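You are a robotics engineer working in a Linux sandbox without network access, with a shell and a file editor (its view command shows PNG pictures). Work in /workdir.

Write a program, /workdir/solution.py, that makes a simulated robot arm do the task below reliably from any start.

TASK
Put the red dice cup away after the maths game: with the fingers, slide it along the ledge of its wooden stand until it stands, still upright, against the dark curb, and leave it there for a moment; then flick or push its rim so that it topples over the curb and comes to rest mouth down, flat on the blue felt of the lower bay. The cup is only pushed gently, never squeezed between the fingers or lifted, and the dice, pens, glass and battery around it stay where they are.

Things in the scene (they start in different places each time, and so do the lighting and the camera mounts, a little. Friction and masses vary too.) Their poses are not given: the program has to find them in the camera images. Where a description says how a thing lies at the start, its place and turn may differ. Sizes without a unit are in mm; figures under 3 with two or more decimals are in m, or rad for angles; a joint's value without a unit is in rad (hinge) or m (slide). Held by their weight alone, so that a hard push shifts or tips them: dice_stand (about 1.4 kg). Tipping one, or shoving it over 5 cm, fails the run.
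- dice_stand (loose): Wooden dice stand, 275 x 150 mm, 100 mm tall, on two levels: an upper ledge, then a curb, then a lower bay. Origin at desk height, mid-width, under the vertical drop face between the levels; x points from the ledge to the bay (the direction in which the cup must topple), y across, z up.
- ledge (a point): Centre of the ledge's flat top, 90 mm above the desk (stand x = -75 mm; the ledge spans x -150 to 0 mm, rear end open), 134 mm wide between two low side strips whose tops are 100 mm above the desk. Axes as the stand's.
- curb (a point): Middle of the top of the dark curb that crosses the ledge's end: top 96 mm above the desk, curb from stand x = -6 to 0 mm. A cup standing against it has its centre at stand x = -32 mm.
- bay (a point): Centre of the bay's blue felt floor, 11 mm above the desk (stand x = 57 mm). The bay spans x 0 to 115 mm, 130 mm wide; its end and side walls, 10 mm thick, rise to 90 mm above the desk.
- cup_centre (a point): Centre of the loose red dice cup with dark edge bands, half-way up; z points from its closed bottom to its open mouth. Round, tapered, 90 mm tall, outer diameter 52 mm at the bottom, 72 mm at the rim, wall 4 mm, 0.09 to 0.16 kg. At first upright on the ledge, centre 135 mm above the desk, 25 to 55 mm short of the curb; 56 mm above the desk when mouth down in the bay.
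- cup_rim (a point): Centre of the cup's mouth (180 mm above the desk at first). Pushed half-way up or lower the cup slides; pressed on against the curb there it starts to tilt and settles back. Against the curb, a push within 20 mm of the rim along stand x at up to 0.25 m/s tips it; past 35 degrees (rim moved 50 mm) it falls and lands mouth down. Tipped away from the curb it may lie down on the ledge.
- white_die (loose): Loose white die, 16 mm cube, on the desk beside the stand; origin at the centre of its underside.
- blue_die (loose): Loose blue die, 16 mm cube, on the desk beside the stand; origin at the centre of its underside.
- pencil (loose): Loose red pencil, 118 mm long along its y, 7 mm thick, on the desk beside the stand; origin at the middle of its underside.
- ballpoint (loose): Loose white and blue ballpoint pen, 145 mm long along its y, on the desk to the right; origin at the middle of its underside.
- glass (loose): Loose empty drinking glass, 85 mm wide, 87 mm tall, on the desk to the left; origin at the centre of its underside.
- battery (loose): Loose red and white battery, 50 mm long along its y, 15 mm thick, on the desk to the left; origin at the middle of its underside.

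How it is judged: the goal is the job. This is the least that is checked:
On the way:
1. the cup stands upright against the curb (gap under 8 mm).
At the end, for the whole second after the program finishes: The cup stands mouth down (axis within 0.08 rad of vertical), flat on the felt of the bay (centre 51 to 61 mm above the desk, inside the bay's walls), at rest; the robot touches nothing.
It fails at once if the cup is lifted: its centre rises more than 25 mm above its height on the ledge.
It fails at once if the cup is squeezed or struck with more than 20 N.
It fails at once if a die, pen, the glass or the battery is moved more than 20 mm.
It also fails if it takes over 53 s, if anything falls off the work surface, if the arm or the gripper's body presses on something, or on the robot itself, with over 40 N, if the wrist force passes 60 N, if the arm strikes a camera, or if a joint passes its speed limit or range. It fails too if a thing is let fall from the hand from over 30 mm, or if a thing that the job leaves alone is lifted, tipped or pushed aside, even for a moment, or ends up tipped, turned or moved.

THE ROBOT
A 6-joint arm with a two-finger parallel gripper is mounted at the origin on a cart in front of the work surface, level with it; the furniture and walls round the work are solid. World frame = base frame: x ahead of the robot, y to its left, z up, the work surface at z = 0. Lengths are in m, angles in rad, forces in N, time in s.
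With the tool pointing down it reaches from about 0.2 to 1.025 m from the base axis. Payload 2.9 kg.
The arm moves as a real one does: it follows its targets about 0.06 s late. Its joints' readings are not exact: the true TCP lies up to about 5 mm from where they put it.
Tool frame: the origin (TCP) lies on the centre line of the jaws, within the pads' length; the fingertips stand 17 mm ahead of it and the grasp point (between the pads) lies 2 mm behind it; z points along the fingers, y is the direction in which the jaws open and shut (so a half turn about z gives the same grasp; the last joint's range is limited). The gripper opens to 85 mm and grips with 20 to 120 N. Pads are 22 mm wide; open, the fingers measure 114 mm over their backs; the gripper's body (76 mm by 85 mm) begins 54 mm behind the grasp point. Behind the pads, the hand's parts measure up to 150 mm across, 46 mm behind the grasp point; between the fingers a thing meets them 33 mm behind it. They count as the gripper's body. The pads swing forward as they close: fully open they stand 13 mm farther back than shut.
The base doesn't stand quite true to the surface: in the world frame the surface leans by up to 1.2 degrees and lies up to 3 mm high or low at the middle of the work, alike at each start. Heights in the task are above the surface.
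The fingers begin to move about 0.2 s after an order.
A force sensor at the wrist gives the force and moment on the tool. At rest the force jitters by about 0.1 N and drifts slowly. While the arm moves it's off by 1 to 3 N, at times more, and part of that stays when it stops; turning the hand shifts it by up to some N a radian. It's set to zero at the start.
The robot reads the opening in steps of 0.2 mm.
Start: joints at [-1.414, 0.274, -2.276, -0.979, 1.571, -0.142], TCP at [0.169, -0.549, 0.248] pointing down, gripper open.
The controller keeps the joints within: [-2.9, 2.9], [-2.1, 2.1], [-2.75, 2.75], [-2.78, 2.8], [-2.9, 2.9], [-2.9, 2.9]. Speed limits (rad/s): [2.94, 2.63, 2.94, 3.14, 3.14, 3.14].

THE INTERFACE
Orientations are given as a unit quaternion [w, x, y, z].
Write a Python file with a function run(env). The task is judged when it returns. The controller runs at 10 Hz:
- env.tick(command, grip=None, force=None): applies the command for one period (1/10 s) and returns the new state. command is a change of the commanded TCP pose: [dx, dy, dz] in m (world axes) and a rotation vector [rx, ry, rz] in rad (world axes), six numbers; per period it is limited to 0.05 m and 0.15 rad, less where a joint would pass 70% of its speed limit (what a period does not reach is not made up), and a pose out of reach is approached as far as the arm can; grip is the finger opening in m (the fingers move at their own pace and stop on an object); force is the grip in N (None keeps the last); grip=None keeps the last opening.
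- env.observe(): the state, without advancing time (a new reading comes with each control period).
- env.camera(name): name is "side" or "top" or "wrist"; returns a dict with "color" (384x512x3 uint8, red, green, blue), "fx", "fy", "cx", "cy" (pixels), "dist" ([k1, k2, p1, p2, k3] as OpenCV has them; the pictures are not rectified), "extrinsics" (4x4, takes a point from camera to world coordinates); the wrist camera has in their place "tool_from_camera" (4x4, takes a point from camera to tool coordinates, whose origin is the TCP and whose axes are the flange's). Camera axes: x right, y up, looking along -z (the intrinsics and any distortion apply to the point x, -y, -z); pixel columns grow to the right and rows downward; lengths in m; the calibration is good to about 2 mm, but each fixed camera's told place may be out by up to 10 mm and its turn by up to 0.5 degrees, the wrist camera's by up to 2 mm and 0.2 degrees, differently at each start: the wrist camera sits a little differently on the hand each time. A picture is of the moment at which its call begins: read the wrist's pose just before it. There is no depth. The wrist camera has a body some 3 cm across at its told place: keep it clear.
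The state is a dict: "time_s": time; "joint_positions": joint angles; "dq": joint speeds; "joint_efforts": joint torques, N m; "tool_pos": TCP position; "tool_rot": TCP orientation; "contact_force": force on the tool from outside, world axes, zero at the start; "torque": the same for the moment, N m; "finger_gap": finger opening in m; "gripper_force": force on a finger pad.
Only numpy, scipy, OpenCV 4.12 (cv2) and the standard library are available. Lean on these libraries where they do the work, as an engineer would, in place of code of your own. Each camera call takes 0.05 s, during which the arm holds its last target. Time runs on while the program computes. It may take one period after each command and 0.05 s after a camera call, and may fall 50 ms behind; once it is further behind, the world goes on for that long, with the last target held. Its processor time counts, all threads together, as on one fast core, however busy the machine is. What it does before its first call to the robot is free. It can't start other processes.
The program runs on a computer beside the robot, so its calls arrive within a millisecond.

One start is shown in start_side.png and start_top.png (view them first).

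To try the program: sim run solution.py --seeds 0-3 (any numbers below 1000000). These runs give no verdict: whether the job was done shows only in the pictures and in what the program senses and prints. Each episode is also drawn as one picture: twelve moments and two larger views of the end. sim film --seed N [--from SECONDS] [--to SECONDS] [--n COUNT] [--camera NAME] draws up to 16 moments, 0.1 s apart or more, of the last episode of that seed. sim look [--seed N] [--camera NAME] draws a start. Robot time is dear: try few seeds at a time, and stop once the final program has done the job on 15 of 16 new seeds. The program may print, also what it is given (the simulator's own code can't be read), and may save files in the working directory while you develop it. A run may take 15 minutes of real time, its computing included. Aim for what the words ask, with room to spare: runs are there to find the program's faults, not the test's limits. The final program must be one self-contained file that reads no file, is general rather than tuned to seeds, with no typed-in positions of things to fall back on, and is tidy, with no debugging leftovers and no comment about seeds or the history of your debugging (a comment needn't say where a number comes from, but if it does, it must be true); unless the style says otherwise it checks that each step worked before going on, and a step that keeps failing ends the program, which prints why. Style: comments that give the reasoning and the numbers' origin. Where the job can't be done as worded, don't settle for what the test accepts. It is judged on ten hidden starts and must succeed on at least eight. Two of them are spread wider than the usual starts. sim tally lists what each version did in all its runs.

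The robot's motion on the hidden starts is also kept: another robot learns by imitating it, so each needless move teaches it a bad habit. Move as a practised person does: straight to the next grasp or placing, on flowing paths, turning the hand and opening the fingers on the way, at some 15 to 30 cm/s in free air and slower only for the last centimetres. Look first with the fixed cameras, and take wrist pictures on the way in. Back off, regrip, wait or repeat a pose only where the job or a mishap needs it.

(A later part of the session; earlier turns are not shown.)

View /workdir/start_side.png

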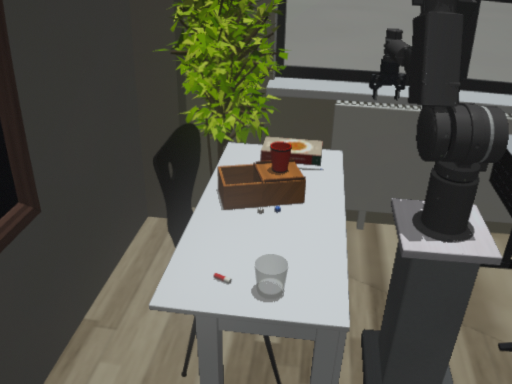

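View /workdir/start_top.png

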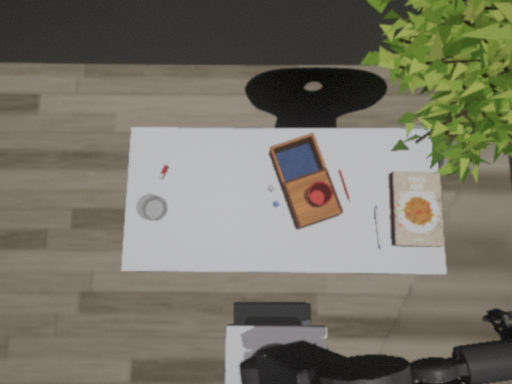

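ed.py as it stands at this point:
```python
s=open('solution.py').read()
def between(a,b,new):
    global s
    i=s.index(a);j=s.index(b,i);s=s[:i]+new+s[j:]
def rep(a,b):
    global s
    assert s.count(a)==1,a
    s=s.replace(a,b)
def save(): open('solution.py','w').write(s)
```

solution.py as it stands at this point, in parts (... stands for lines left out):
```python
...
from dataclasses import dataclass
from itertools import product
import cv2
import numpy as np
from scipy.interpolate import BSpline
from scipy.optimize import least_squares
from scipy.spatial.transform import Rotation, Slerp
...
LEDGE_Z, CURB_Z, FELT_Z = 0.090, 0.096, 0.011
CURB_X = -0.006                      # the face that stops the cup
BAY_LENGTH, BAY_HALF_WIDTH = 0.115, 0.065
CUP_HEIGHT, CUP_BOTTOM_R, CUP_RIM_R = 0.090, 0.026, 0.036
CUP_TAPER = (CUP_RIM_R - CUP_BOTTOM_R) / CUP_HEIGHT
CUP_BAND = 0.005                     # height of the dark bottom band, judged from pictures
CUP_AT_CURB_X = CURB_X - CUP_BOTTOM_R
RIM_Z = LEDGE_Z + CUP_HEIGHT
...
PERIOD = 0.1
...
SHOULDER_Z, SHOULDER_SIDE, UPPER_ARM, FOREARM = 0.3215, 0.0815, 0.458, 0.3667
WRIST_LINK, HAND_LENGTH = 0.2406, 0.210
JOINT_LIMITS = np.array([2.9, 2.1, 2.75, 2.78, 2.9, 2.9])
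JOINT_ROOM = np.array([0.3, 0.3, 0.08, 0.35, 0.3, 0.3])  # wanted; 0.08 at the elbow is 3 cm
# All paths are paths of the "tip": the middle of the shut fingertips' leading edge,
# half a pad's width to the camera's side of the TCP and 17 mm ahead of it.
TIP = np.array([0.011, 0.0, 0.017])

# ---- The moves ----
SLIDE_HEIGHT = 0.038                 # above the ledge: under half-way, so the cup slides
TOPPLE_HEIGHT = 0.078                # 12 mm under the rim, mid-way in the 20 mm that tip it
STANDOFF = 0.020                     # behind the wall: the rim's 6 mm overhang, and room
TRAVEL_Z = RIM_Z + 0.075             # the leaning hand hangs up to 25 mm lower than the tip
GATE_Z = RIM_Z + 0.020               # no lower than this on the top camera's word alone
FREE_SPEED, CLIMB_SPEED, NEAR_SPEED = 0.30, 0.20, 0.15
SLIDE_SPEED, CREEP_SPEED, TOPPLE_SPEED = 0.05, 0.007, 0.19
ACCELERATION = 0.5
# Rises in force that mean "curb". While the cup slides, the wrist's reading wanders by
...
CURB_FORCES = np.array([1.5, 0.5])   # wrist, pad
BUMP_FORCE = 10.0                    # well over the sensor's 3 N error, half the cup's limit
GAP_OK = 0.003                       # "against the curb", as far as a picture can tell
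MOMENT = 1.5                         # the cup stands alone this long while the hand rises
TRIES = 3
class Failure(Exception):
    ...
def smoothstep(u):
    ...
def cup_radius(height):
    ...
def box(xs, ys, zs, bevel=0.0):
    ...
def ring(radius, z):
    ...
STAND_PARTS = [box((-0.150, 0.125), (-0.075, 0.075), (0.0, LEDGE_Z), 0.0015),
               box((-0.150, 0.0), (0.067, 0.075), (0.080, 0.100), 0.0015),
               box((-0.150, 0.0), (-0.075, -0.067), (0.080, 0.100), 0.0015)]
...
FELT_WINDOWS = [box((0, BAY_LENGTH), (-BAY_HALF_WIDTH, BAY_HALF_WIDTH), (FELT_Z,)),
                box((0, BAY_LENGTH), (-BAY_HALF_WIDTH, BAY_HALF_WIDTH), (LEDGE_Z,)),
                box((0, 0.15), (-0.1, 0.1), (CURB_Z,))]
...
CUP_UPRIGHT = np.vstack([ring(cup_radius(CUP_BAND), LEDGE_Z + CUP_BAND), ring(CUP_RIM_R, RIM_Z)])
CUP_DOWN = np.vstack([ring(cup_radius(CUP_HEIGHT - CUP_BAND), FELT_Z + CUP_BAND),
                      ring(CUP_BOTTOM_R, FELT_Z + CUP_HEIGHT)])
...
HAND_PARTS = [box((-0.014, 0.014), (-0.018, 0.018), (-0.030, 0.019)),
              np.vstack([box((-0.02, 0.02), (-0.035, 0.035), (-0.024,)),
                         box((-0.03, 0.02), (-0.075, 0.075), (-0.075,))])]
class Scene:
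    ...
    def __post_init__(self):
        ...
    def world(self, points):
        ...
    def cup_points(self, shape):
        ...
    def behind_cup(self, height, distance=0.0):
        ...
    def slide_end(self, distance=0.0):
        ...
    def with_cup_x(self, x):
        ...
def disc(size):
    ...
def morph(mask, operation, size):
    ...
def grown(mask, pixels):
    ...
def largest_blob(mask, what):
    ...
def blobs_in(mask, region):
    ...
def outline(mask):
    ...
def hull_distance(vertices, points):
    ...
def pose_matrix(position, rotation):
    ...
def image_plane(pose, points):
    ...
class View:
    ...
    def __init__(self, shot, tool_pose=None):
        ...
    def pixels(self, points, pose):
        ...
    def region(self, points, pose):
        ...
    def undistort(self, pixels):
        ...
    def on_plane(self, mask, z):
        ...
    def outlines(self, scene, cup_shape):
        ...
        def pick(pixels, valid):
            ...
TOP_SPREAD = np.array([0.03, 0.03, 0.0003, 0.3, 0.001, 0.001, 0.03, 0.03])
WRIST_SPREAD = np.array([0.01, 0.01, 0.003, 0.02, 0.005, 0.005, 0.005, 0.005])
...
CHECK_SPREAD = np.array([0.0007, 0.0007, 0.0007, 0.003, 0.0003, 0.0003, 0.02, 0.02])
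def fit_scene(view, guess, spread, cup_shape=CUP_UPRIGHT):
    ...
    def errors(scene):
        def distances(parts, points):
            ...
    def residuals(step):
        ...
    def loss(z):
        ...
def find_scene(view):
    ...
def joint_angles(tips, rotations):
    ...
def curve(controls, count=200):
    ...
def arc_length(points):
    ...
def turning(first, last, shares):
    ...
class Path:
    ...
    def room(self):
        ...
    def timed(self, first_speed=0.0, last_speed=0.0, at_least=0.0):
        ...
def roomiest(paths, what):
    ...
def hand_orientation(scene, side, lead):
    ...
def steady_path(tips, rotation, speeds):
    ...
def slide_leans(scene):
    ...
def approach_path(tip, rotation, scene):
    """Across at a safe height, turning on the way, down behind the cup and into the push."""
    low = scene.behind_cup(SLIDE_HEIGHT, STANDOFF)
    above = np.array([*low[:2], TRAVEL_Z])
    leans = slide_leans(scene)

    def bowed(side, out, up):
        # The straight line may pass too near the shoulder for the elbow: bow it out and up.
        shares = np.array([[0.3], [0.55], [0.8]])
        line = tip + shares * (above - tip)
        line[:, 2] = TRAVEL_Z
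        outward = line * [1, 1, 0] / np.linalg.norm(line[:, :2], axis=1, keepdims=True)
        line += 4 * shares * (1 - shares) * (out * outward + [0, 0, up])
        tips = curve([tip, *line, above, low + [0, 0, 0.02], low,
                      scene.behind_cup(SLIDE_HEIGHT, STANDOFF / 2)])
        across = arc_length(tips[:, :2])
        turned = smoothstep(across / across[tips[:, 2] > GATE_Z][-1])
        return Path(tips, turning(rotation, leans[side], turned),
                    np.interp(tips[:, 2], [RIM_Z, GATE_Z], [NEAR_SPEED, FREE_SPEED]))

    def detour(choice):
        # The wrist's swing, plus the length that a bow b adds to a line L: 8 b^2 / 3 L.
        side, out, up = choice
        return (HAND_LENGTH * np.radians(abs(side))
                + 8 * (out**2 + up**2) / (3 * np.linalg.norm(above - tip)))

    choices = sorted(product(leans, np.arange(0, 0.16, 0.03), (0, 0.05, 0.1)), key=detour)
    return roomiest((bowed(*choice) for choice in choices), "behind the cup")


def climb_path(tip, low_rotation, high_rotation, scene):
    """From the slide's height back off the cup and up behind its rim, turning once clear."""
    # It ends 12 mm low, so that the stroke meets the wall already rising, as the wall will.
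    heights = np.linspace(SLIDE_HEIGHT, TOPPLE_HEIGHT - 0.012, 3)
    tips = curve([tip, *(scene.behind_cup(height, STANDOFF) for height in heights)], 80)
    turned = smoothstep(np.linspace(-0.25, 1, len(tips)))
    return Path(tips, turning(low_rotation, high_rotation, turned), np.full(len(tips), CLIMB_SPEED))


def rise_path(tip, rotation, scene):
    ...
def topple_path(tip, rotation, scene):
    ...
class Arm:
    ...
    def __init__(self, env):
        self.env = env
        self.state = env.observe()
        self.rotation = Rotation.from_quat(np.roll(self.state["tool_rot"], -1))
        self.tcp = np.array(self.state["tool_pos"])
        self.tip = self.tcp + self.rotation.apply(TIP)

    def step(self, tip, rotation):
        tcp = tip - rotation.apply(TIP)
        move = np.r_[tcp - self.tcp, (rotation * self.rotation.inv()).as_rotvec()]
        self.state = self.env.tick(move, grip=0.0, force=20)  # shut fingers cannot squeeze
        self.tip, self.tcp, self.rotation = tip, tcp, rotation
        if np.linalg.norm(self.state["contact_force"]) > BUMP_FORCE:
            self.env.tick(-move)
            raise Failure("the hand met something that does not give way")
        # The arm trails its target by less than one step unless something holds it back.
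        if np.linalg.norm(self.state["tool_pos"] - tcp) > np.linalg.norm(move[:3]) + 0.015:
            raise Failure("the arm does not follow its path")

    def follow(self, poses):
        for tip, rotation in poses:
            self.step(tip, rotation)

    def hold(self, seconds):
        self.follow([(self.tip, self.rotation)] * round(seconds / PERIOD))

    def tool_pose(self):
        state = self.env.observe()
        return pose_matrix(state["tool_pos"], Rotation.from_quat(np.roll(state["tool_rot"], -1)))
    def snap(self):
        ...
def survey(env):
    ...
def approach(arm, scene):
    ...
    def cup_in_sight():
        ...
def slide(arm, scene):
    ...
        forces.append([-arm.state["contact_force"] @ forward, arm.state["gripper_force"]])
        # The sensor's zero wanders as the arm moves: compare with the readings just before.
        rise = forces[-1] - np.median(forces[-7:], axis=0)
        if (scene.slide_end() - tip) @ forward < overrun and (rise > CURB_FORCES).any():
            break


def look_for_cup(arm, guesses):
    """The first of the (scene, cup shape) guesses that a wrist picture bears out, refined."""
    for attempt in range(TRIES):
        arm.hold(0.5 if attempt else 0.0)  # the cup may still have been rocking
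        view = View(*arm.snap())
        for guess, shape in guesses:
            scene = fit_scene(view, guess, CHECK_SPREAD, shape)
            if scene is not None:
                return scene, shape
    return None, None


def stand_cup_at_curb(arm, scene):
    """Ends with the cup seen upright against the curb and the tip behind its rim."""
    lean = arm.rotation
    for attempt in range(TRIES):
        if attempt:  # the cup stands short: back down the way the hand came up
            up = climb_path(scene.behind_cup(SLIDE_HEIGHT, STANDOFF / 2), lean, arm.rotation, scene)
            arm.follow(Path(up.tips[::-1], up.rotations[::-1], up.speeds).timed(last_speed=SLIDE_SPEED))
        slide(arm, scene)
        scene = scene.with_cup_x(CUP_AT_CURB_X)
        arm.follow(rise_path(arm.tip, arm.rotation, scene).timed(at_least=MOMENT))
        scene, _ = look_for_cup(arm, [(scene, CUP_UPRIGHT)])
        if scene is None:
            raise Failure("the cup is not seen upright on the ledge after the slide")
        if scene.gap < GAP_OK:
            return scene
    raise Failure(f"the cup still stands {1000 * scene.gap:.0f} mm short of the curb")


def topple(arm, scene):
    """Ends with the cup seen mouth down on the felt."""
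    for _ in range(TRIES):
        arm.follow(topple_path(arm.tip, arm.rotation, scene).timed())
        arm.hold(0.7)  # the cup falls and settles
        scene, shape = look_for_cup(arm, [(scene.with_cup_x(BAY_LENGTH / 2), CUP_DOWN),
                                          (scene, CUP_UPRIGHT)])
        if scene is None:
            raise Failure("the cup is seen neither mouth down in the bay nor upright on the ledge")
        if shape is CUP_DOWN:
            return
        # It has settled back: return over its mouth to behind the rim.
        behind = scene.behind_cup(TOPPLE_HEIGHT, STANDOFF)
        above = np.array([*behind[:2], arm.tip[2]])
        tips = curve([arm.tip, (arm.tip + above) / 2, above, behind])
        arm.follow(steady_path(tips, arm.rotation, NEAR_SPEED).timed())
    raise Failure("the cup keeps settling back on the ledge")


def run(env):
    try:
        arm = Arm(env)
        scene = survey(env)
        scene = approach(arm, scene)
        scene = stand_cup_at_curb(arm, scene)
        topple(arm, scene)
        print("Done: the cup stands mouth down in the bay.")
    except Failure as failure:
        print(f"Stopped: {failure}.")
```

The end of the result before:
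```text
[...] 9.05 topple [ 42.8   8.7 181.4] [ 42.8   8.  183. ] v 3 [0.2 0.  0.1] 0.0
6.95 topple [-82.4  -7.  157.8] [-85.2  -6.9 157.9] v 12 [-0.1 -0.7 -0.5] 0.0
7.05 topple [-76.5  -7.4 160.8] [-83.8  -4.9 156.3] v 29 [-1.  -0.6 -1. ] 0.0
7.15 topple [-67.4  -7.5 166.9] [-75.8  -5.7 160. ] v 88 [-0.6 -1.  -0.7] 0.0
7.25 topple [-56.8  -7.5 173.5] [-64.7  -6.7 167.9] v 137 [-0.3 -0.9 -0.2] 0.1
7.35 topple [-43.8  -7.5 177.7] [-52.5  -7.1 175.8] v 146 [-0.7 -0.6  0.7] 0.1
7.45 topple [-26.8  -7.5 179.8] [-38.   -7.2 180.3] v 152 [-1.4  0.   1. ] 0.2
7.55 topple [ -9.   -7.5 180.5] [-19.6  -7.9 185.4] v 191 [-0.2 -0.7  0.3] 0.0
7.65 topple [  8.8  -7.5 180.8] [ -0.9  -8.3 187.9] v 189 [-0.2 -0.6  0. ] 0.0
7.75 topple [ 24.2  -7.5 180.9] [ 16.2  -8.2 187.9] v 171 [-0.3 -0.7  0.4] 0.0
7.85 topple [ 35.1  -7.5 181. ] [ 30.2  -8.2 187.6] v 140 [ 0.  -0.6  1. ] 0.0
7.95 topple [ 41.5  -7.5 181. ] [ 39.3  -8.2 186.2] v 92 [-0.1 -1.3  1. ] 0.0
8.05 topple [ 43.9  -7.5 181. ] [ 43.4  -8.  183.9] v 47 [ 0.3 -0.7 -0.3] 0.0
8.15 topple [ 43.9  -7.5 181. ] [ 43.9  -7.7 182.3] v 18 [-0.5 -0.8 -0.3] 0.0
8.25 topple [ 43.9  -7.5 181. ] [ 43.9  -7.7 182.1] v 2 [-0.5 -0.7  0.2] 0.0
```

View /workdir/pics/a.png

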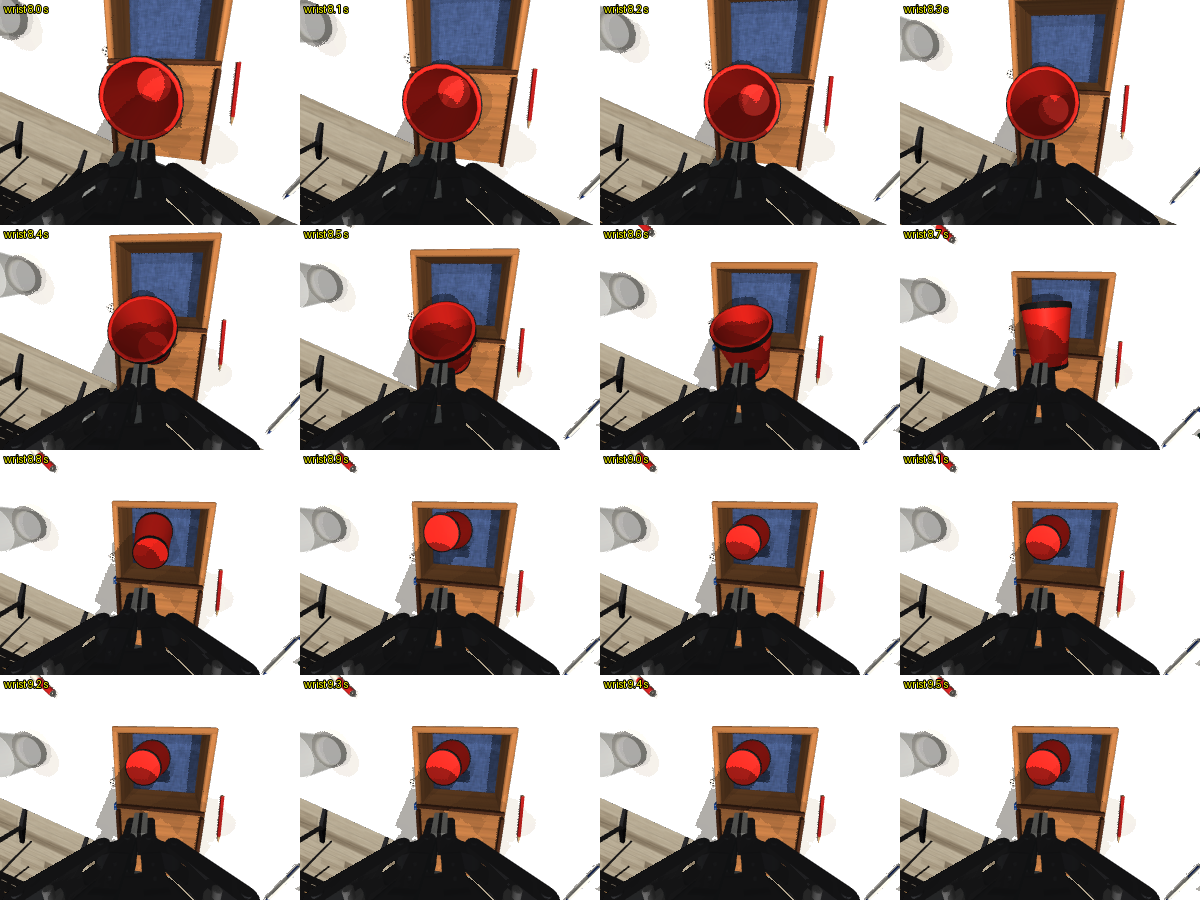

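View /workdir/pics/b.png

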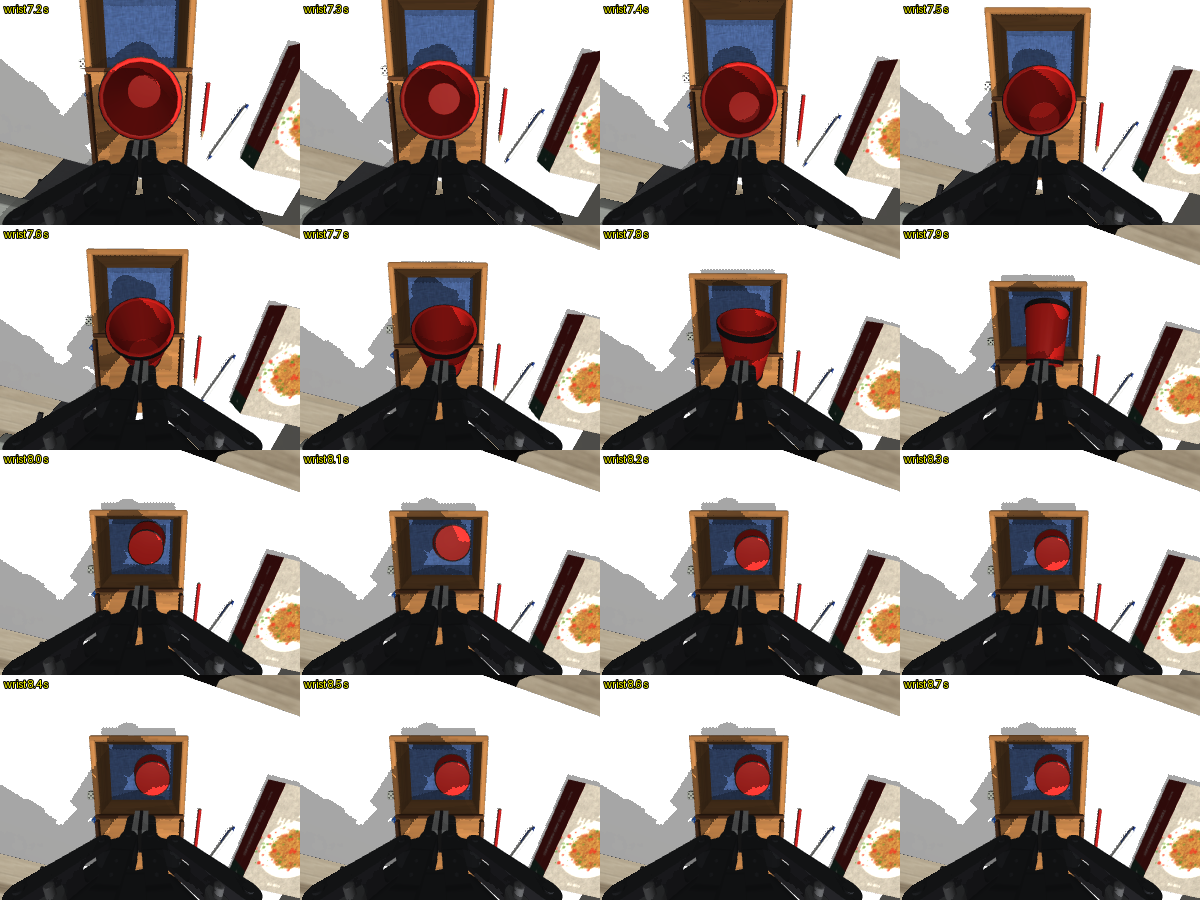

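```bash
cd /workdir; python3 - <<'E'
from ed import *
between("        behind = scene.behind_cup(TOPPLE_HEIGHT, STANDOFF)","        arm.follow(steady_path(tips, arm.rotation, NEAR",'''        behind = scene.behind_cup(READY_HEIGHT, STANDOFF)
        over = [[*point[:2], GATE_Z + 0.015] for point in (arm.tip, (arm.tip + behind) / 2, behind)]
        tips = curve([arm.tip, *over, [*behind[:2], RIM_Z], behind])
''')
rep("    # It ends 12 mm low, so that the stroke meets the wall already rising, as the wall will.\n","")
rep("TOPPLE_HEIGHT - 0.012, 3","READY_HEIGHT, 3")
rep("STANDOFF = 0.020 ","READY_HEIGHT = 0.066                 # the stroke starts lower, to meet the wall already rising\nSTANDOFF = 0.020 ")
rep("        if shape is CUP_DOWN:\n            return\n","        if shape is CUP_DOWN:\n            return scene\n")
between("        topple(arm, scene)\n        print","    except Failure",'''        print(f"The cup stands at the curb, gap {1000 * max(scene.gap, 0):.1f} mm.")
        x, y = 1000 * topple(arm, scene).cup
        print(f"Done: the cup stands mouth down in the bay, at stand x {x:.0f} mm, y {y:.0f} mm.")
''')
rep("    leans = slide_leans(scene)\n","    leans = slide_leans(scene)\n")
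save()
E
cat solution.py harness.py > dev.py; cat >> dev.py <<'E'
_sl=slide;_tp=topple_path;_n=[0,0]
def slide(arm,scene):
    _n[0]+=1
    if _n[0]==1:
        scene=Scene(scene.values.copy());scene.gap-=.015
    _sl(arm,scene)
def topple_path(t,r,sc):
    _n[1]+=1;p=_tp(t,r,sc)
    if _n[1]==1:
        b=sc.behind_cup(.078);a=sc.axes
        return steady_path(curve([t,b,b+a@[.012,0,.02],b+a@[.02,0,.04],b+a@[.08,0,.04],p.tips[-1]]),r,.1)
    return p
E
sim run dev.py --seeds 8; OPENBLAS_NUM_THREADS=1 python3 tp.py | grep -v "room 1.00 1.00 1.00"; sed -n 1,135p solution.py; awk 'length>104' solution.py
```

```text
seed 8: ran (16.85 s)
  peaks (forces smoothed over 0.04 s; joint_speed as a share of its limit): {'wrist_N': 4.96, 'joint_speed': 0.32}
  printed:
    t 0.00   [553.6 122.3   0.   39.    0.   -0.  -73.9  10.7] [464.   67.7 128. ]
    t 2.90 approach  [557.2 129.4  -1.8  39.9   0.4  -0.2 -72.5  12.8] [466.8  76.6 125.5]
    t 3.35 approach  [556.7 128.2  -1.3  39.8   0.3  -0.2 -72.7  12.4] [466.6  74.9 126.1]
    t 7.70 after_slide  [555.6 128.8  -0.9  39.6   0.3  -0.2 -41.8   4. ] [497.1  85.2 126.6]
    t 11.75 after_slide  [555.7 129.   -0.8  39.4   0.3  -0.2 -31.7   4. ] [504.8  92.1 126.8]
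    The cup stands at the curb, gap 0.0 mm.
    t 14.40 topple down None None
    t 14.40 topple  None None
    t 14.95 topple down None None
    t 14.95 topple  None None
    t 15.50 topple down None None
    t 15.50 topple  None None
    Stopped: the cup is seen neither mouth down in the bay nor upright on the ledge.
    key 556_129
    slide [ 32.8 -18.5  -5.5] [-2.6 -2.9 -1.9 -2.  -2.5 -2.5 -2.6 -2.3 -2.1 -2.3 -2.2 -2.1 -2.3 -2.3 -2.3 -2.7 -2.4 -2.3 -2.  -2.3 -2.6 -2.7 -3.  -2.1 -2.4 -2.3 -2.5 -2.4 -2.5 -2.1 -2.   2.6]
    topple [-0.  -0.1  0.5] [-2.8 -2.6 -3.6 -3.  -3.  -3.  -3.3 -2.6 -2.7 -3.  -3.9 -3.1 -3.3 -2.8 -4.  -2.7 -3.  -3.4 -3.5 -3.4 -3.2 -3.2 -3.2 -3.1 -3.1 -3.3 -3.1 -3.2 -3.3 -3.2 -3.2 -3.2 -3.3
     -3.2 -3.3 -3.2]
seed 8 drawn, picture: /workdir/pics/film_22_8.png
1 run
[452.  37.   4. -96.] (-66, -7) (-60, -7) room 0.85 1.00 1.00 T 40 9 12 dq 1.6 0.8 cup 14 15 16 stand 16 cpu 0.022 0.017
[451. 233.  19. -78.] (-61, -4) (-30, -7) room 0.50 1.00 1.00 T 45 13 12 dq 1.1 1.2 cup 14 10 15 stand 19 cpu 0.039 0.008
"""Put the dice cup away: slide it to the curb, let it stand, topple it into the bay.

1. The top camera gives the stand and the cup to about 2 cm. Wrist pictures taken on
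   the way in refine that. Both fit the known shapes to colour outlines.
2. The shut fingertips come down behind the cup and slide it, below half height, until
   it meets the curb. The cup flares upward, so the hand leans to keep its links off
   the rim; near the base the elbow cannot fold far enough for a lean along the push,
   so there the hand leans sideways instead.
3. While the cup stands alone, the hand rises to the rim and squares up.
4. One stroke just under the rim carries the cup past its balance point on the curb.

Units are m, rad, N and s. Sizes of things are those of the task description.
"""
from dataclasses import dataclass
from itertools import product

import cv2
import numpy as np
from scipy.interpolate import BSpline
from scipy.optimize import least_squares
from scipy.spatial.transform import Rotation, Slerp

cv2.setNumThreads(1)  # the processor time of all threads counts against the clock

# ---- The stand and the cup, in the stand's frame ----
LEDGE_Z, CURB_Z, FELT_Z = 0.090, 0.096, 0.011
CURB_X = -0.006                      # the face that stops the cup
BAY_LENGTH, BAY_HALF_WIDTH = 0.115, 0.065
CUP_HEIGHT, CUP_BOTTOM_R, CUP_RIM_R = 0.090, 0.026, 0.036
CUP_TAPER = (CUP_RIM_R - CUP_BOTTOM_R) / CUP_HEIGHT
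CUP_BAND = 0.005                     # height of the dark bottom band, judged from pictures
CUP_AT_CURB_X = CURB_X - CUP_BOTTOM_R
RIM_Z = LEDGE_Z + CUP_HEIGHT

# ---- The robot ----
PERIOD = 0.1
# Link lengths, from a least-squares fit of the reported TCP to the reported joints.
SHOULDER_Z, SHOULDER_SIDE, UPPER_ARM, FOREARM = 0.3215, 0.0815, 0.458, 0.3667
WRIST_LINK, HAND_LENGTH = 0.2406, 0.210
JOINT_LIMITS = np.array([2.9, 2.1, 2.75, 2.78, 2.9, 2.9])
JOINT_ROOM = np.array([0.3, 0.3, 0.08, 0.35, 0.3, 0.3])  # wanted; 0.08 at the elbow is 3 cm
# All paths are paths of the "tip": the middle of the shut fingertips' leading edge,
# half a pad's width to the camera's side of the TCP and 17 mm ahead of it.
TIP = np.array([0.011, 0.0, 0.017])

# ---- The moves ----
SLIDE_HEIGHT = 0.038                 # above the ledge: under half-way, so the cup slides
TOPPLE_HEIGHT = 0.078                # 12 mm under the rim, mid-way in the 20 mm that tip it
READY_HEIGHT = 0.066                 # the stroke starts lower, to meet the wall already rising
STANDOFF = 0.020                     # behind the wall: the rim's 6 mm overhang, and room
TRAVEL_Z = RIM_Z + 0.075             # the leaning hand hangs up to 25 mm lower than the tip
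GATE_Z = RIM_Z + 0.020               # no lower than this on the top camera's word alone
FREE_SPEED, CLIMB_SPEED, NEAR_SPEED = 0.30, 0.20, 0.15
SLIDE_SPEED, CREEP_SPEED, TOPPLE_SPEED = 0.05, 0.007, 0.19
ACCELERATION = 0.5
# Rises in force that mean "curb". While the cup slides, the wrist's reading wanders by
# about 0.5 N and the pad reads a steady 0.2 N or so.
CURB_FORCES = np.array([1.5, 0.5])   # wrist, pad
BUMP_FORCE = 10.0                    # well over the sensor's 3 N error, half the cup's limit
GAP_OK = 0.003                       # "against the curb", as far as a picture can tell
MOMENT = 1.5                         # the cup stands alone this long while the hand rises
TRIES = 3


class Failure(Exception):
    """A step did not work and the job cannot go on."""


def smoothstep(u):
    u = np.clip(u, 0.0, 1.0)
    return u * u * (3 - 2 * u)


def cup_radius(height):
    return CUP_BOTTOM_R + CUP_TAPER * height


def box(xs, ys, zs, bevel=0.0):
    """Vertices of a box whose edges are cut back by `bevel`."""
    corners = np.array([[x, y, z] for x in xs for y in ys for z in zs])
    inward = bevel * np.sign(corners.mean(0) - corners)
    return np.vstack([corners + inward * (1 - axis) for axis in np.eye(3)])


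def ring(radius, z):
    a = np.linspace(0, 2 * np.pi, 36, endpoint=False)
    return np.c_[radius * np.cos(a), radius * np.sin(a), np.full(len(a), z)]


# Convex pieces whose outlines are fitted to the pictures. The wood's edges are rounded.
STAND_PARTS = [box((-0.150, 0.125), (-0.075, 0.075), (0.0, LEDGE_Z), 0.0015),
               box((-0.150, 0.0), (0.067, 0.075), (0.080, 0.100), 0.0015),
               box((-0.150, 0.0), (-0.075, -0.067), (0.080, 0.100), 0.0015)]
# The felt shows where the floor, the bay's mouth and the view past the curb overlap.
FELT_WINDOWS = [box((0, BAY_LENGTH), (-BAY_HALF_WIDTH, BAY_HALF_WIDTH), (FELT_Z,)),
                box((0, BAY_LENGTH), (-BAY_HALF_WIDTH, BAY_HALF_WIDTH), (LEDGE_Z,)),
                box((0, 0.15), (-0.1, 0.1), (CURB_Z,))]
# The red part of the cup, standing on the ledge and mouth down on the felt.
CUP_UPRIGHT = np.vstack([ring(cup_radius(CUP_BAND), LEDGE_Z + CUP_BAND), ring(CUP_RIM_R, RIM_Z)])
CUP_DOWN = np.vstack([ring(cup_radius(CUP_HEIGHT - CUP_BAND), FELT_Z + CUP_BAND),
                      ring(CUP_BOTTOM_R, FELT_Z + CUP_HEIGHT)])
# The shut fingers and their links in the tool frame, to mask them in wrist pictures.
HAND_PARTS = [box((-0.014, 0.014), (-0.018, 0.018), (-0.030, 0.019)),
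              np.vstack([box((-0.02, 0.02), (-0.035, 0.035), (-0.024,)),
                         box((-0.03, 0.02), (-0.075, 0.075), (-0.075,))])]


@dataclass
class Scene:
    """values: stand x, y, z, heading, lean about world x and y; cup x, y on the stand."""
    values: np.ndarray

    def __post_init__(self):
        self.heading = self.values[3]
        self.cup = self.values[6:]
        self.gap = CUP_AT_CURB_X - self.cup[0]
        # The rim fits the bay up to 29 mm off the centre line. A cup more than 6 mm off is
        # slid a little inward: `aim` is the angle of the push from the stand's x axis.
        excess = self.cup[1] - np.clip(self.cup[1], -0.006, 0.006)
        self.aim = np.clip(-excess / self.gap, -0.2, 0.2) if self.gap > 0.012 else 0.0
        self.axes = (cv2.Rodrigues(np.array([*self.values[4:6], 0.0]))[0]
                     @ cv2.Rodrigues(np.array([0.0, 0.0, self.heading]))[0])

    def world(self, points):
        return np.asarray(points) @ self.axes.T + self.values[:3]

    def cup_points(self, shape):
        return self.world(shape + [*self.cup, 0.0])

    def behind_cup(self, height, distance=0.0):
        """The point `distance` behind the upright cup's wall, `height` above the ledge."""
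        back = (cup_radius(height) + distance) * np.array([np.cos(self.aim), np.sin(self.aim)])
        return self.world([*(self.cup - back), LEDGE_Z + height])

    def slide_end(self, distance=0.0):
    tips = np.vstack([np.linspace([*low[:2], TRAVEL_Z], low, 5), np.linspace(low, scene.slide_end(), 3)])
```

```bash
cd /workdir; tail -14 dev.py > inject.py; head -2 inject.py; python3 - <<'E'
from ed import *
between("def look_for_cup","def stand_cup_at_curb",'''def look_for_cup(arm, guess, shape):
    """The scene refined by a wrist picture, or None if the cup is not seen in that `shape`."""
    for attempt in range(TRIES):
        if attempt:
            arm.hold(0.5)  # the cup may still have been rocking
        scene = fit_scene(View(*arm.snap()), guess, CHECK_SPREAD, shape)
        if scene is not None:
            return scene
    return None


''')
rep("scene, _ = look_for_cup(arm, [(scene, CUP_UPRIGHT)])","scene = look_for_cup(arm, scene, CUP_UPRIGHT)")
between("        scene, shape = look_for_cup",'    raise Failure("the cup keeps','''        landed = look_for_cup(arm, scene.with_cup_x(BAY_LENGTH / 2), CUP_DOWN)
        if landed is not None:
            return landed
        # It may have settled back, hidden by the hand: return high over the ledge and look.
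        above = np.array([*scene.behind_cup(READY_HEIGHT, STANDOFF)[:2], TRAVEL_Z])
        arm.glide([[*arm.tip[:2], TRAVEL_Z], (arm.tip + above) / 2 * [1, 1, 0] + [0, 0, TRAVEL_Z], above])
        scene = look_for_cup(arm, scene, CUP_UPRIGHT)
        if scene is None:
            raise Failure("the cup is seen neither mouth down in the bay nor upright on the ledge")
        if scene.gap > GAP_OK:
            raise Failure("the cup has settled back away from the curb")
        ready = scene.behind_cup(READY_HEIGHT, STANDOFF)
        arm.glide([[*ready[:2], GATE_Z], ready])
''')
rep('''        above = np.array([*scene.behind_cup(READY_HEIGHT, STANDOFF)[:2], TRAVEL_Z])
        arm.glide([[*arm.tip[:2], TRAVEL_Z], (arm.tip + above) / 2 * [1, 1, 0] + [0, 0, TRAVEL_Z], above])
''','''        way_back = np.linspace(arm.tip, scene.behind_cup(READY_HEIGHT, STANDOFF), 3)
        arm.glide([[x, y, TRAVEL_Z] for x, y, _ in way_back])
''')
rep("    def hold(self",'''    def glide(self, points):
        """On a rounded path by way of `points`, without turning the hand."""
        self.follow(steady_path(curve([self.tip, *points]), self.rotation, NEAR_SPEED).timed())

    def hold(self''')
rep('''        self.tip = self.tcp + self.rotation.apply(TIP)
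''','''        self.tip = self.tcp + self.rotation.apply(TIP)
        self.forces = [self.state["contact_force"]]
''')
rep('''        if np.linalg.norm(self.state["contact_force"]) > BUMP_FORCE:''','''        # Turning the hand shifts the sensor's zero, so the last second serves as the zero.
        self.forces.append(self.state["contact_force"])
        if np.linalg.norm(self.forces[-1] - np.median(self.forces[-10:], axis=0)) > BUMP_FORCE:''')
rep("low, 5), np.linspace(low, scene","low, 5),\n                      np.linspace(low, scene")
rep("# 12 mm under the rim, mid-way in the 20 mm that tip it","# 12 mm under the rim, well within the 20 mm that tip it")
save()
E
sed -i -n '/^_sl=slide/,$p' inject.py; cat solution.py harness.py inject.py > dev.py; sim run dev.py --seeds 8 | cut -c1-150
```

```text
                h=E.fits[0][4][3];print(st,(Rotation.from_euler("ZY",[h,-.111]).inv()*Rotation.from_quat(np.roll(L[0]['tool_rot'],-1))*Rotation.from_euler('x',np.pi)).as_euler('XYZ',degrees=True),np.array([-r['contact_force']@[np.cos(h),np.sin(h),0] for r in L]))
        _pk.dump(dict(log=E.log,pics=E.pics,fits=E.fits),open('data/run_%s.pkl'%key,'wb'))
seed 8: ran (21.55 s)
  peaks (forces smoothed over 0.04 s; joint_speed as a share of its limit): {'wrist_N': 4.96, 'joint_speed': 0.32}
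  printed:
    t 0.00   [553.6 122.3   0.   39.    0.   -0.  -73.9  10.7] [464.   67.7 128. ]
    t 2.90 approach  [557.2 129.4  -1.8  39.9   0.4  -0.2 -72.5  12.8] [466.8  76.6 125.5]
    t 3.35 approach  [556.7 128.2  -1.3  39.8   0.3  -0.2 -72.7  12.4] [466.6  74.9 126.1]
    t 7.70 after_slide  [555.6 128.8  -0.9  39.6   0.3  -0.2 -41.8   4. ] [497.1  85.2 126.6]
    t 11.75 after_slide  [555.7 129.   -0.8  39.4   0.3  -0.2 -31.7   4. ] [504.8  92.1 126.8]
    The cup stands at the curb, gap 0.0 mm.
    t 14.40 topple down None None
    t 14.95 topple down None None
    t 15.50 topple down None None
    t 17.25 topple  [556.  129.2  -1.5  39.6   0.3  -0.2 -33.9   3.9] [503.7  90.6 126.1]
    t 20.20 topple down [555.9 128.8  -1.2  39.8   0.3  -0.2  65.1   2.1] [580.9 152.  127. ]
    Done: the cup stands mouth down in the bay, at stand x 65 mm, y 2 mm.
    key 556_129
    slide [ 32.8 -18.5  -5.5] [-2.6 -2.9 -1.9 -2.  -2.5 -2.5 -2.6 -2.3 -2.1 -2.3 -2.2 -2.1 -2.3 -2.3 -2.3 -2.7 -2.4 -2.3 -2.  -2.3 -2.6 -2.7 -3.  -2.1
    topple [-0.  -0.1  0.5] [-2.8 -2.6 -3.6 -3.  -3.  -3.  -3.3 -2.6 -2.7 -3.  -3.9 -3.1 -3.3 -2.8 -4.  -2.7 -3.  -3.4 -3.5 -3.4 -3.2 -3.2 -3.2 -3.1 -
     -3.2 -3.3 -3.2 -3.6 -3.3 -2.8 -3.2 -3.3 -3.8 -3.1 -4.1 -3.9 -2.9 -2.9 -3.4 -3.2 -3.8 -3.4 -3.  -2.8 -4.  -2.6 -2.4 -3.7 -3.9 -2.  -2.9 -3.2 -2.5 
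     -3.1 -3.1 -2.  -2.5 -2.  -2.7 -3.6 -4.  -3.7 -3.2 -3.2 -3.2 -3.1 -3.  -3.  -2.9]
seed 8 drawn, picture: /workdir/pics/film_23_8.png
1 run
```

```bash
cd /workdir; sim run solution.py --seeds 1000-1007
```

```text
seed 1000: ran (10.85 s)
  peaks (forces smoothed over 0.04 s; joint_speed as a share of its limit): {'wrist_N': 6.39, 'joint_speed': 0.25}
  printed:
    The cup stands at the curb, gap 0.0 mm.
    Done: the cup stands mouth down in the bay, at stand x 67 mm, y 2 mm.
seed 1001: ran (10.7 s)
  peaks (forces smoothed over 0.04 s; joint_speed as a share of its limit): {'wrist_N': 4.04, 'joint_speed': 0.33}
  printed:
    The cup stands at the curb, gap 0.0 mm.
    Done: the cup stands mouth down in the bay, at stand x 65 mm, y -8 mm.
seed 1002: ran (11.0 s)
  peaks (forces smoothed over 0.04 s; joint_speed as a share of its limit): {'wrist_N': 6.09, 'joint_speed': 0.31}
  printed:
    The cup stands at the curb, gap 0.0 mm.
    Done: the cup stands mouth down in the bay, at stand x 58 mm, y 26 mm.
seed 1003: ran (10.3 s)
  peaks (forces smoothed over 0.04 s; joint_speed as a share of its limit): {'wrist_N': 4.12, 'joint_speed': 0.33}
  printed:
    The cup stands at the curb, gap 0.0 mm.
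    Done: the cup stands mouth down in the bay, at stand x 65 mm, y 9 mm.
seed 1004: ran (10.2 s)
  peaks (forces smoothed over 0.04 s; joint_speed as a share of its limit): {'wrist_N': 4.81, 'joint_speed': 0.37}
  printed:
    The cup stands at the curb, gap 0.2 mm.
    Done: the cup stands mouth down in the bay, at stand x 62 mm, y -20 mm.
seed 1005: ran (10.7 s)
  peaks (forces smoothed over 0.04 s; joint_speed as a share of its limit): {'wrist_N': 3.5, 'joint_speed': 0.36}
  printed:
    The cup stands at the curb, gap 0.5 mm.
    Done: the cup stands mouth down in the bay, at stand x 62 mm, y -9 mm.
seed 1006: ran (10.5 s)
  peaks (forces smoothed over 0.04 s; joint_speed as a share of its limit): {'wrist_N': 3.85, 'joint_speed': 0.32}
  printed:
    The cup stands at the curb, gap 0.0 mm.
    Done: the cup stands mouth down in the bay, at stand x 64 mm, y -15 mm.
seed 1007: ran (10.5 s)
  peaks (forces smoothed over 0.04 s; joint_speed as a share of its limit): {'wrist_N': 4.74, 'joint_speed': 0.29}
  printed:
    The cup stands at the curb, gap 0.4 mm.
    Done: the cup stands mouth down in the bay, at stand x 68 mm, y -1 mm.
seed 1000 drawn, picture: /workdir/pics/film_31_1000.png
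seed 1001 drawn, picture: /workdir/pics/film_31_1001.png
seed 1002 drawn, picture: /workdir/pics/film_31_1002.png
seed 1003 drawn, picture: /workdir/pics/film_31_1003.png
seed 1004 drawn, picture: /workdir/pics/film_31_1004.png
seed 1005 drawn, picture: /workdir/pics/film_31_1005.png
seed 1006 drawn, picture: /workdir/pics/film_31_1006.png
seed 1007 drawn, picture: /workdir/pics/film_31_1007.png
8 run
```

```bash
cd /workdir; sim run solution.py --seeds 1008-1015 | grep -v -E "drawn|printed"; python3 -c "
import cv2,glob,numpy as np
o=[]
for s in range(1000,1016):
    im=cv2.imread(sorted(glob.glob(f'pics/film_*_{s}.png'))[-1])
    o.append(np.hstack([cv2.resize(im[60:200,70:210],(270,270)),cv2.resize(im[510:650,970:1110],(270,270)),cv2.resize(im[675:,:600],(360,270))]))
cv2.imwrite('pics/a.png',np.vstack([np.hstack(o[i:i+2]) for i in range(0,8,2)]))
cv2.imwrite('pics/b.png',np.vstack([np.hstack(o[i:i+2]) for i in range(8,16,2)]))"; sim tally
```

View /workdir/pics/a.png

View /workdir/pics/b.png

```text
seed 1008: ran (10.8 s)
  peaks (forces smoothed over 0.04 s; joint_speed as a share of its limit): {'wrist_N': 3.44, 'joint_speed': 0.3}
    The cup stands at the curb, gap 0.0 mm.
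    Done: the cup stands mouth down in the bay, at stand x 61 mm, y -9 mm.
seed 1009: ran (10.7 s)
  peaks (forces smoothed over 0.04 s; joint_speed as a share of its limit): {'wrist_N': 5.14, 'joint_speed': 0.31}
    The cup stands at the curb, gap 0.0 mm.
    Done: the cup stands mouth down in the bay, at stand x 73 mm, y -5 mm.
seed 1010: ran (10.8 s)
  peaks (forces smoothed over 0.04 s; joint_speed as a share of its limit): {'wrist_N': 3.27, 'joint_speed': 0.3}
    The cup stands at the curb, gap 0.0 mm.
    Done: the cup stands mouth down in the bay, at stand x 73 mm, y 2 mm.
seed 1011: ran (11.75 s)
  peaks (forces smoothed over 0.04 s; joint_speed as a share of its limit): {'wrist_N': 5.26, 'joint_speed': 0.26}
    The cup stands at the curb, gap 0.0 mm.
    Done: the cup stands mouth down in the bay, at stand x 71 mm, y 15 mm.
seed 1012: ran (11.3 s)
  peaks (forces smoothed over 0.04 s; joint_speed as a share of its limit): {'wrist_N': 3.57, 'joint_speed': 0.29}
    The cup stands at the curb, gap 0.0 mm.
    Done: the cup stands mouth down in the bay, at stand x 53 mm, y 19 mm.
seed 1013: ran (10.7 s)
  peaks (forces smoothed over 0.04 s; joint_speed as a share of its limit): {'wrist_N': 3.42, 'joint_speed': 0.51}
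    The cup stands at the curb, gap 0.3 mm.
    Done: the cup stands mouth down in the bay, at stand x 53 mm, y 25 mm.
seed 1014: ran (10.9 s)
  peaks (forces smoothed over 0.04 s; joint_speed as a share of its limit): {'wrist_N': 5.38, 'joint_speed': 0.27}
    The cup stands at the curb, gap 0.0 mm.
    Done: the cup stands mouth down in the bay, at stand x 66 mm, y -1 mm.
seed 1015: ran (10.8 s)
  peaks (forces smoothed over 0.04 s; joint_speed as a share of its limit): {'wrist_N': 3.14, 'joint_speed': 0.26}
    The cup stands at the curb, gap 0.0 mm.
    Done: the cup stands mouth down in the bay, at stand x 70 mm, y 2 mm.
8 run
version 1, cap.py: 1 runs, on seeds 1; peak wrist force 0 N, highest fall 0 mm, largest shift of a thing to be left alone 0 mm
version 2, explore.py: 3 runs, on seeds 1-2,6; peak wrist force 63 N, highest fall 0 mm, largest shift of a thing to be left alone 0 mm
version 3, dev.py: 2 runs, on seeds 1,6; peak wrist force 3 N, highest fall 10 mm, largest shift of a thing to be left alone 0 mm
version 4, dev.py: 5 runs, on seeds 2,16,20,25,36; peak wrist force 17 N, highest fall 13 mm, largest shift of a thing to be left alone 0 mm
version 5, dev.py: 4 runs, on seeds 2,18,24,36; peak wrist force 5 N, highest fall 14 mm, largest shift of a thing to be left alone 0 mm
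version 6, dev.py: 6 runs, on seeds 7,24,34,36,46,57; peak wrist force 5 N, highest fall 15 mm, largest shift of a thing to be left alone 0 mm
version 7, dev.py: 1 runs, on seeds 8; peak wrist force 5 N, highest fall 0 mm, largest shift of a thing to be left alone 0 mm
version 8, dev.py: 1 runs, on seeds 8; peak wrist force 5 N, highest fall 15 mm, largest shift of a thing to be left alone 0 mm
version 9, solution.py as it stands: 16 runs, on seeds 1000-1015; peak wrist force 6 N, highest fall 15 mm, largest shift of a thing to be left alone 0 mm
```

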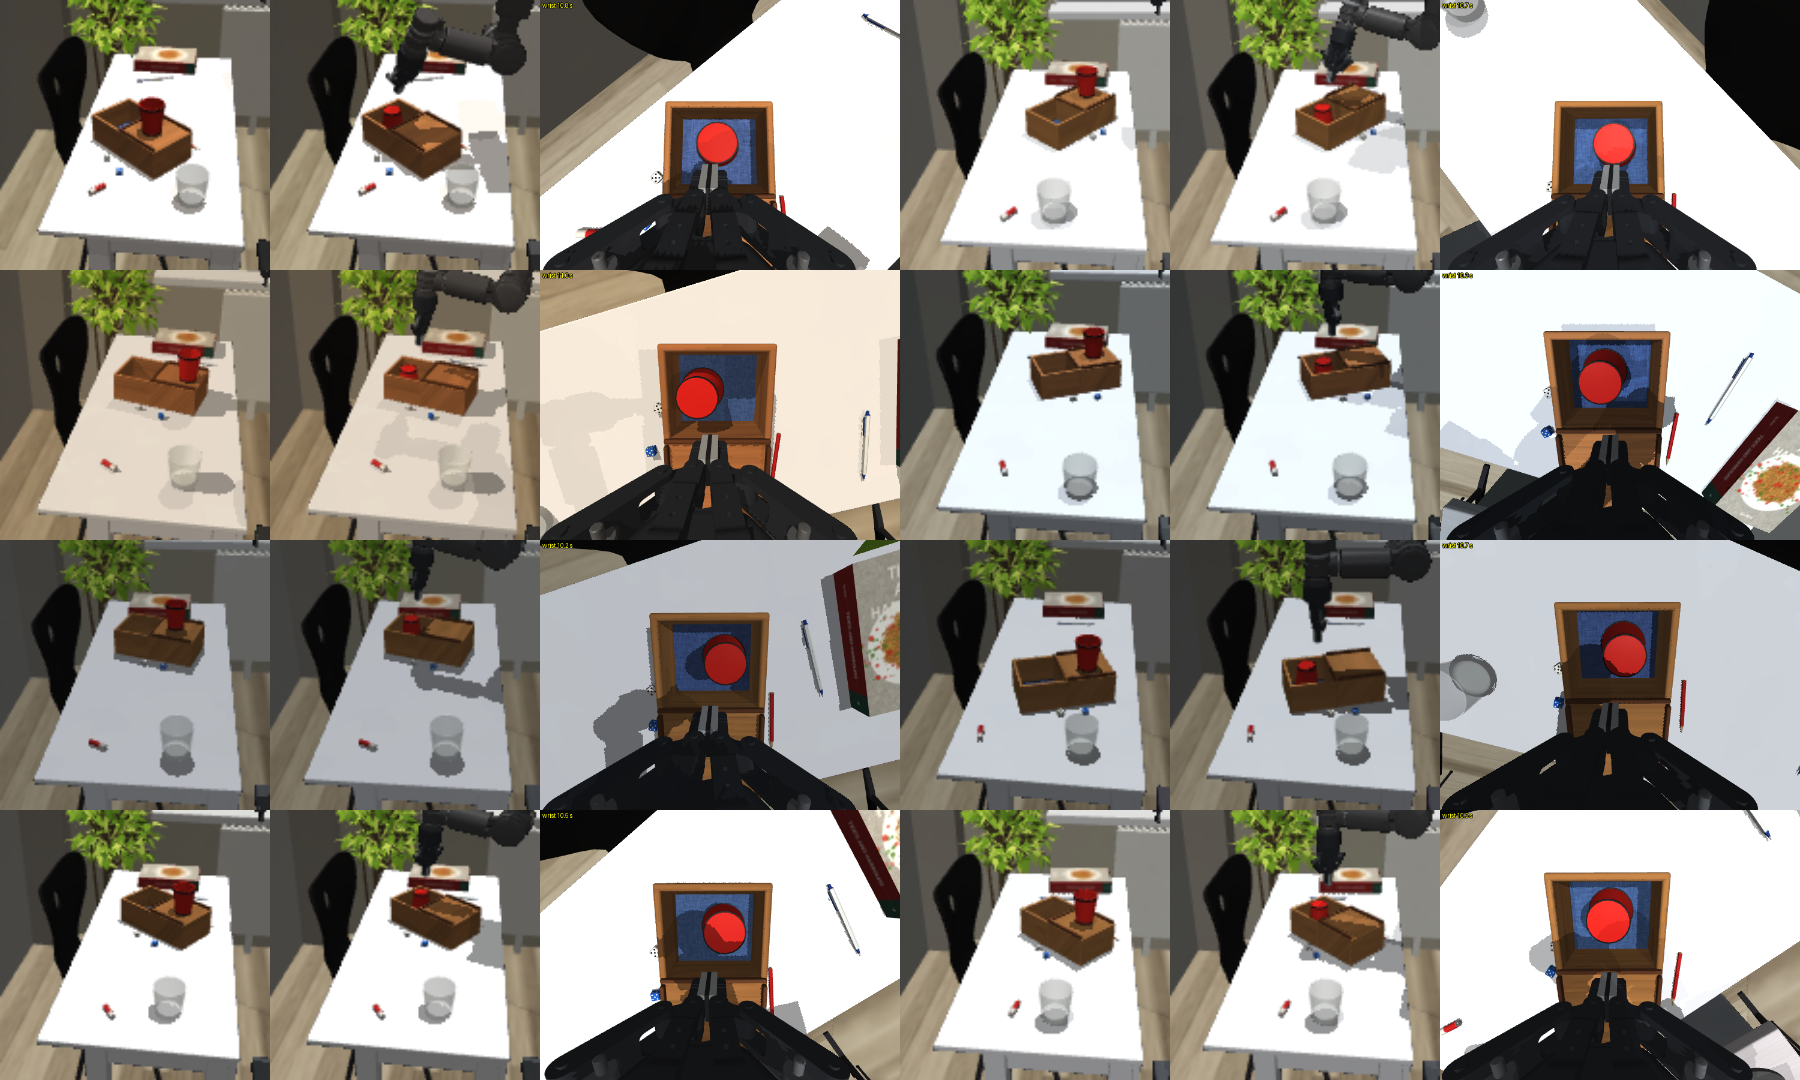

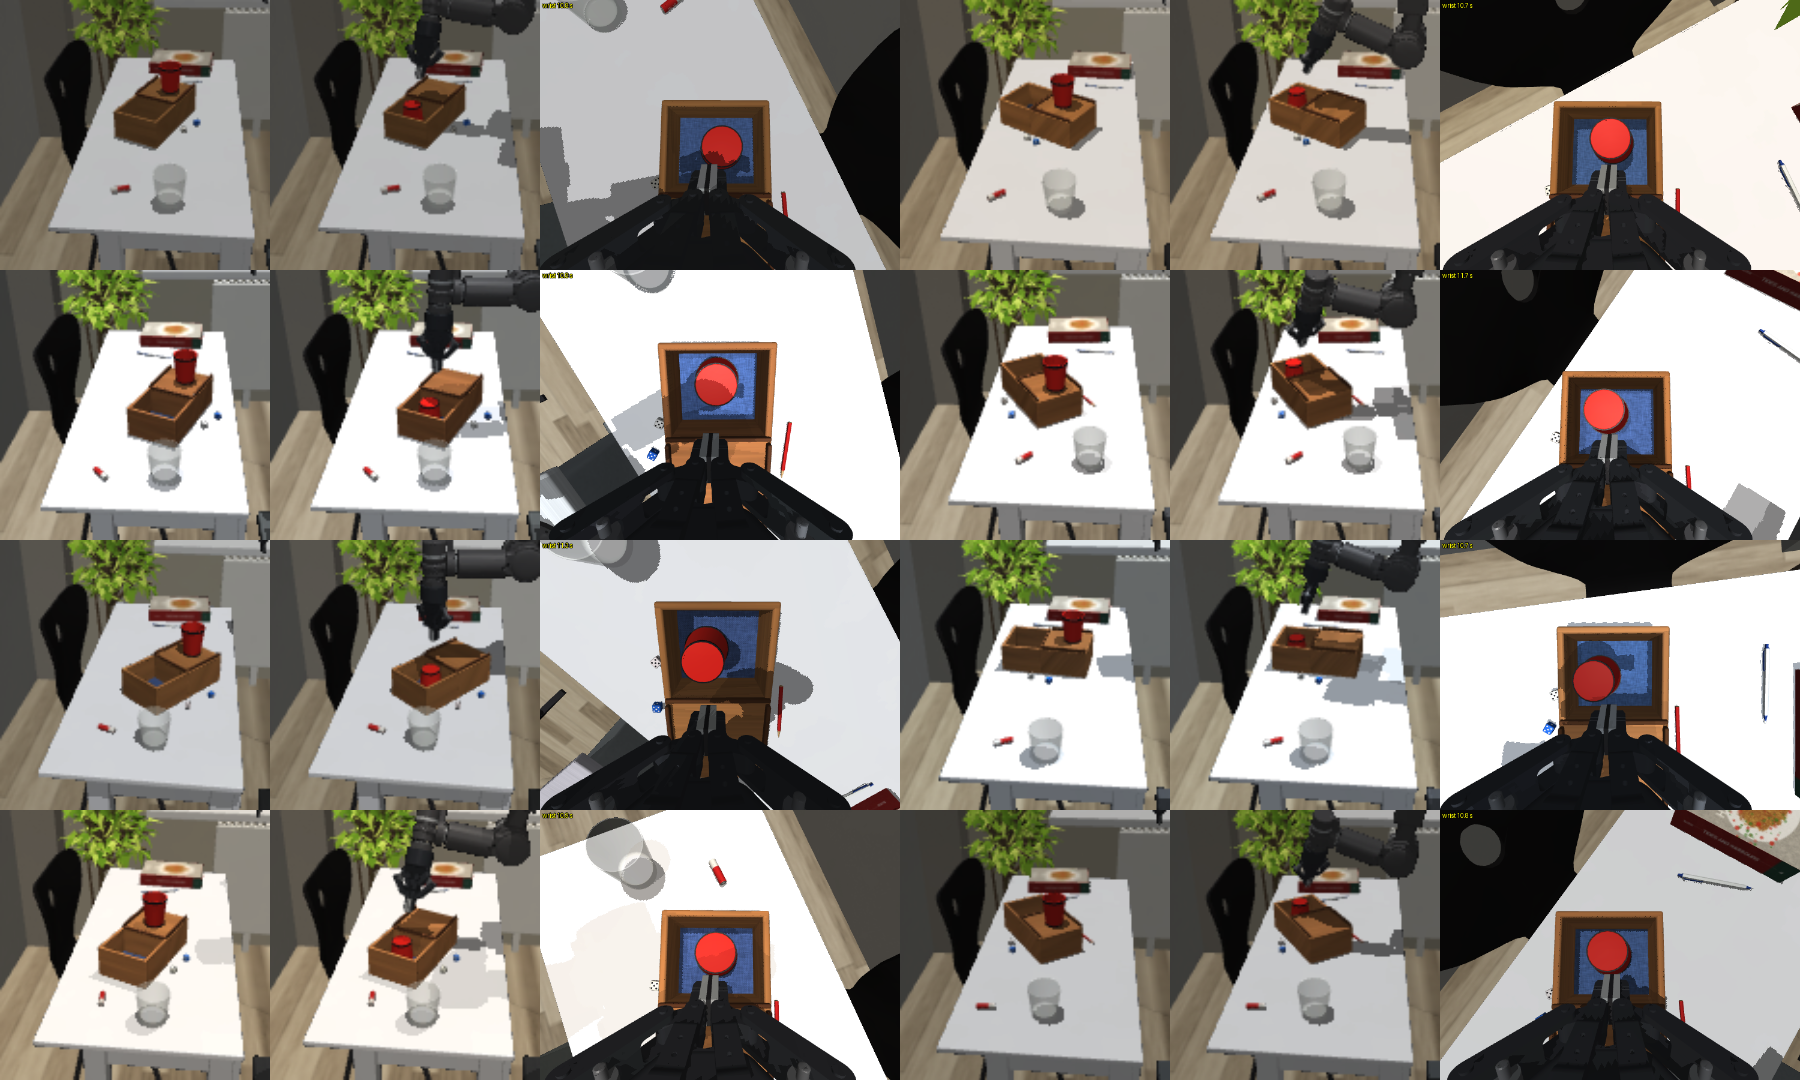

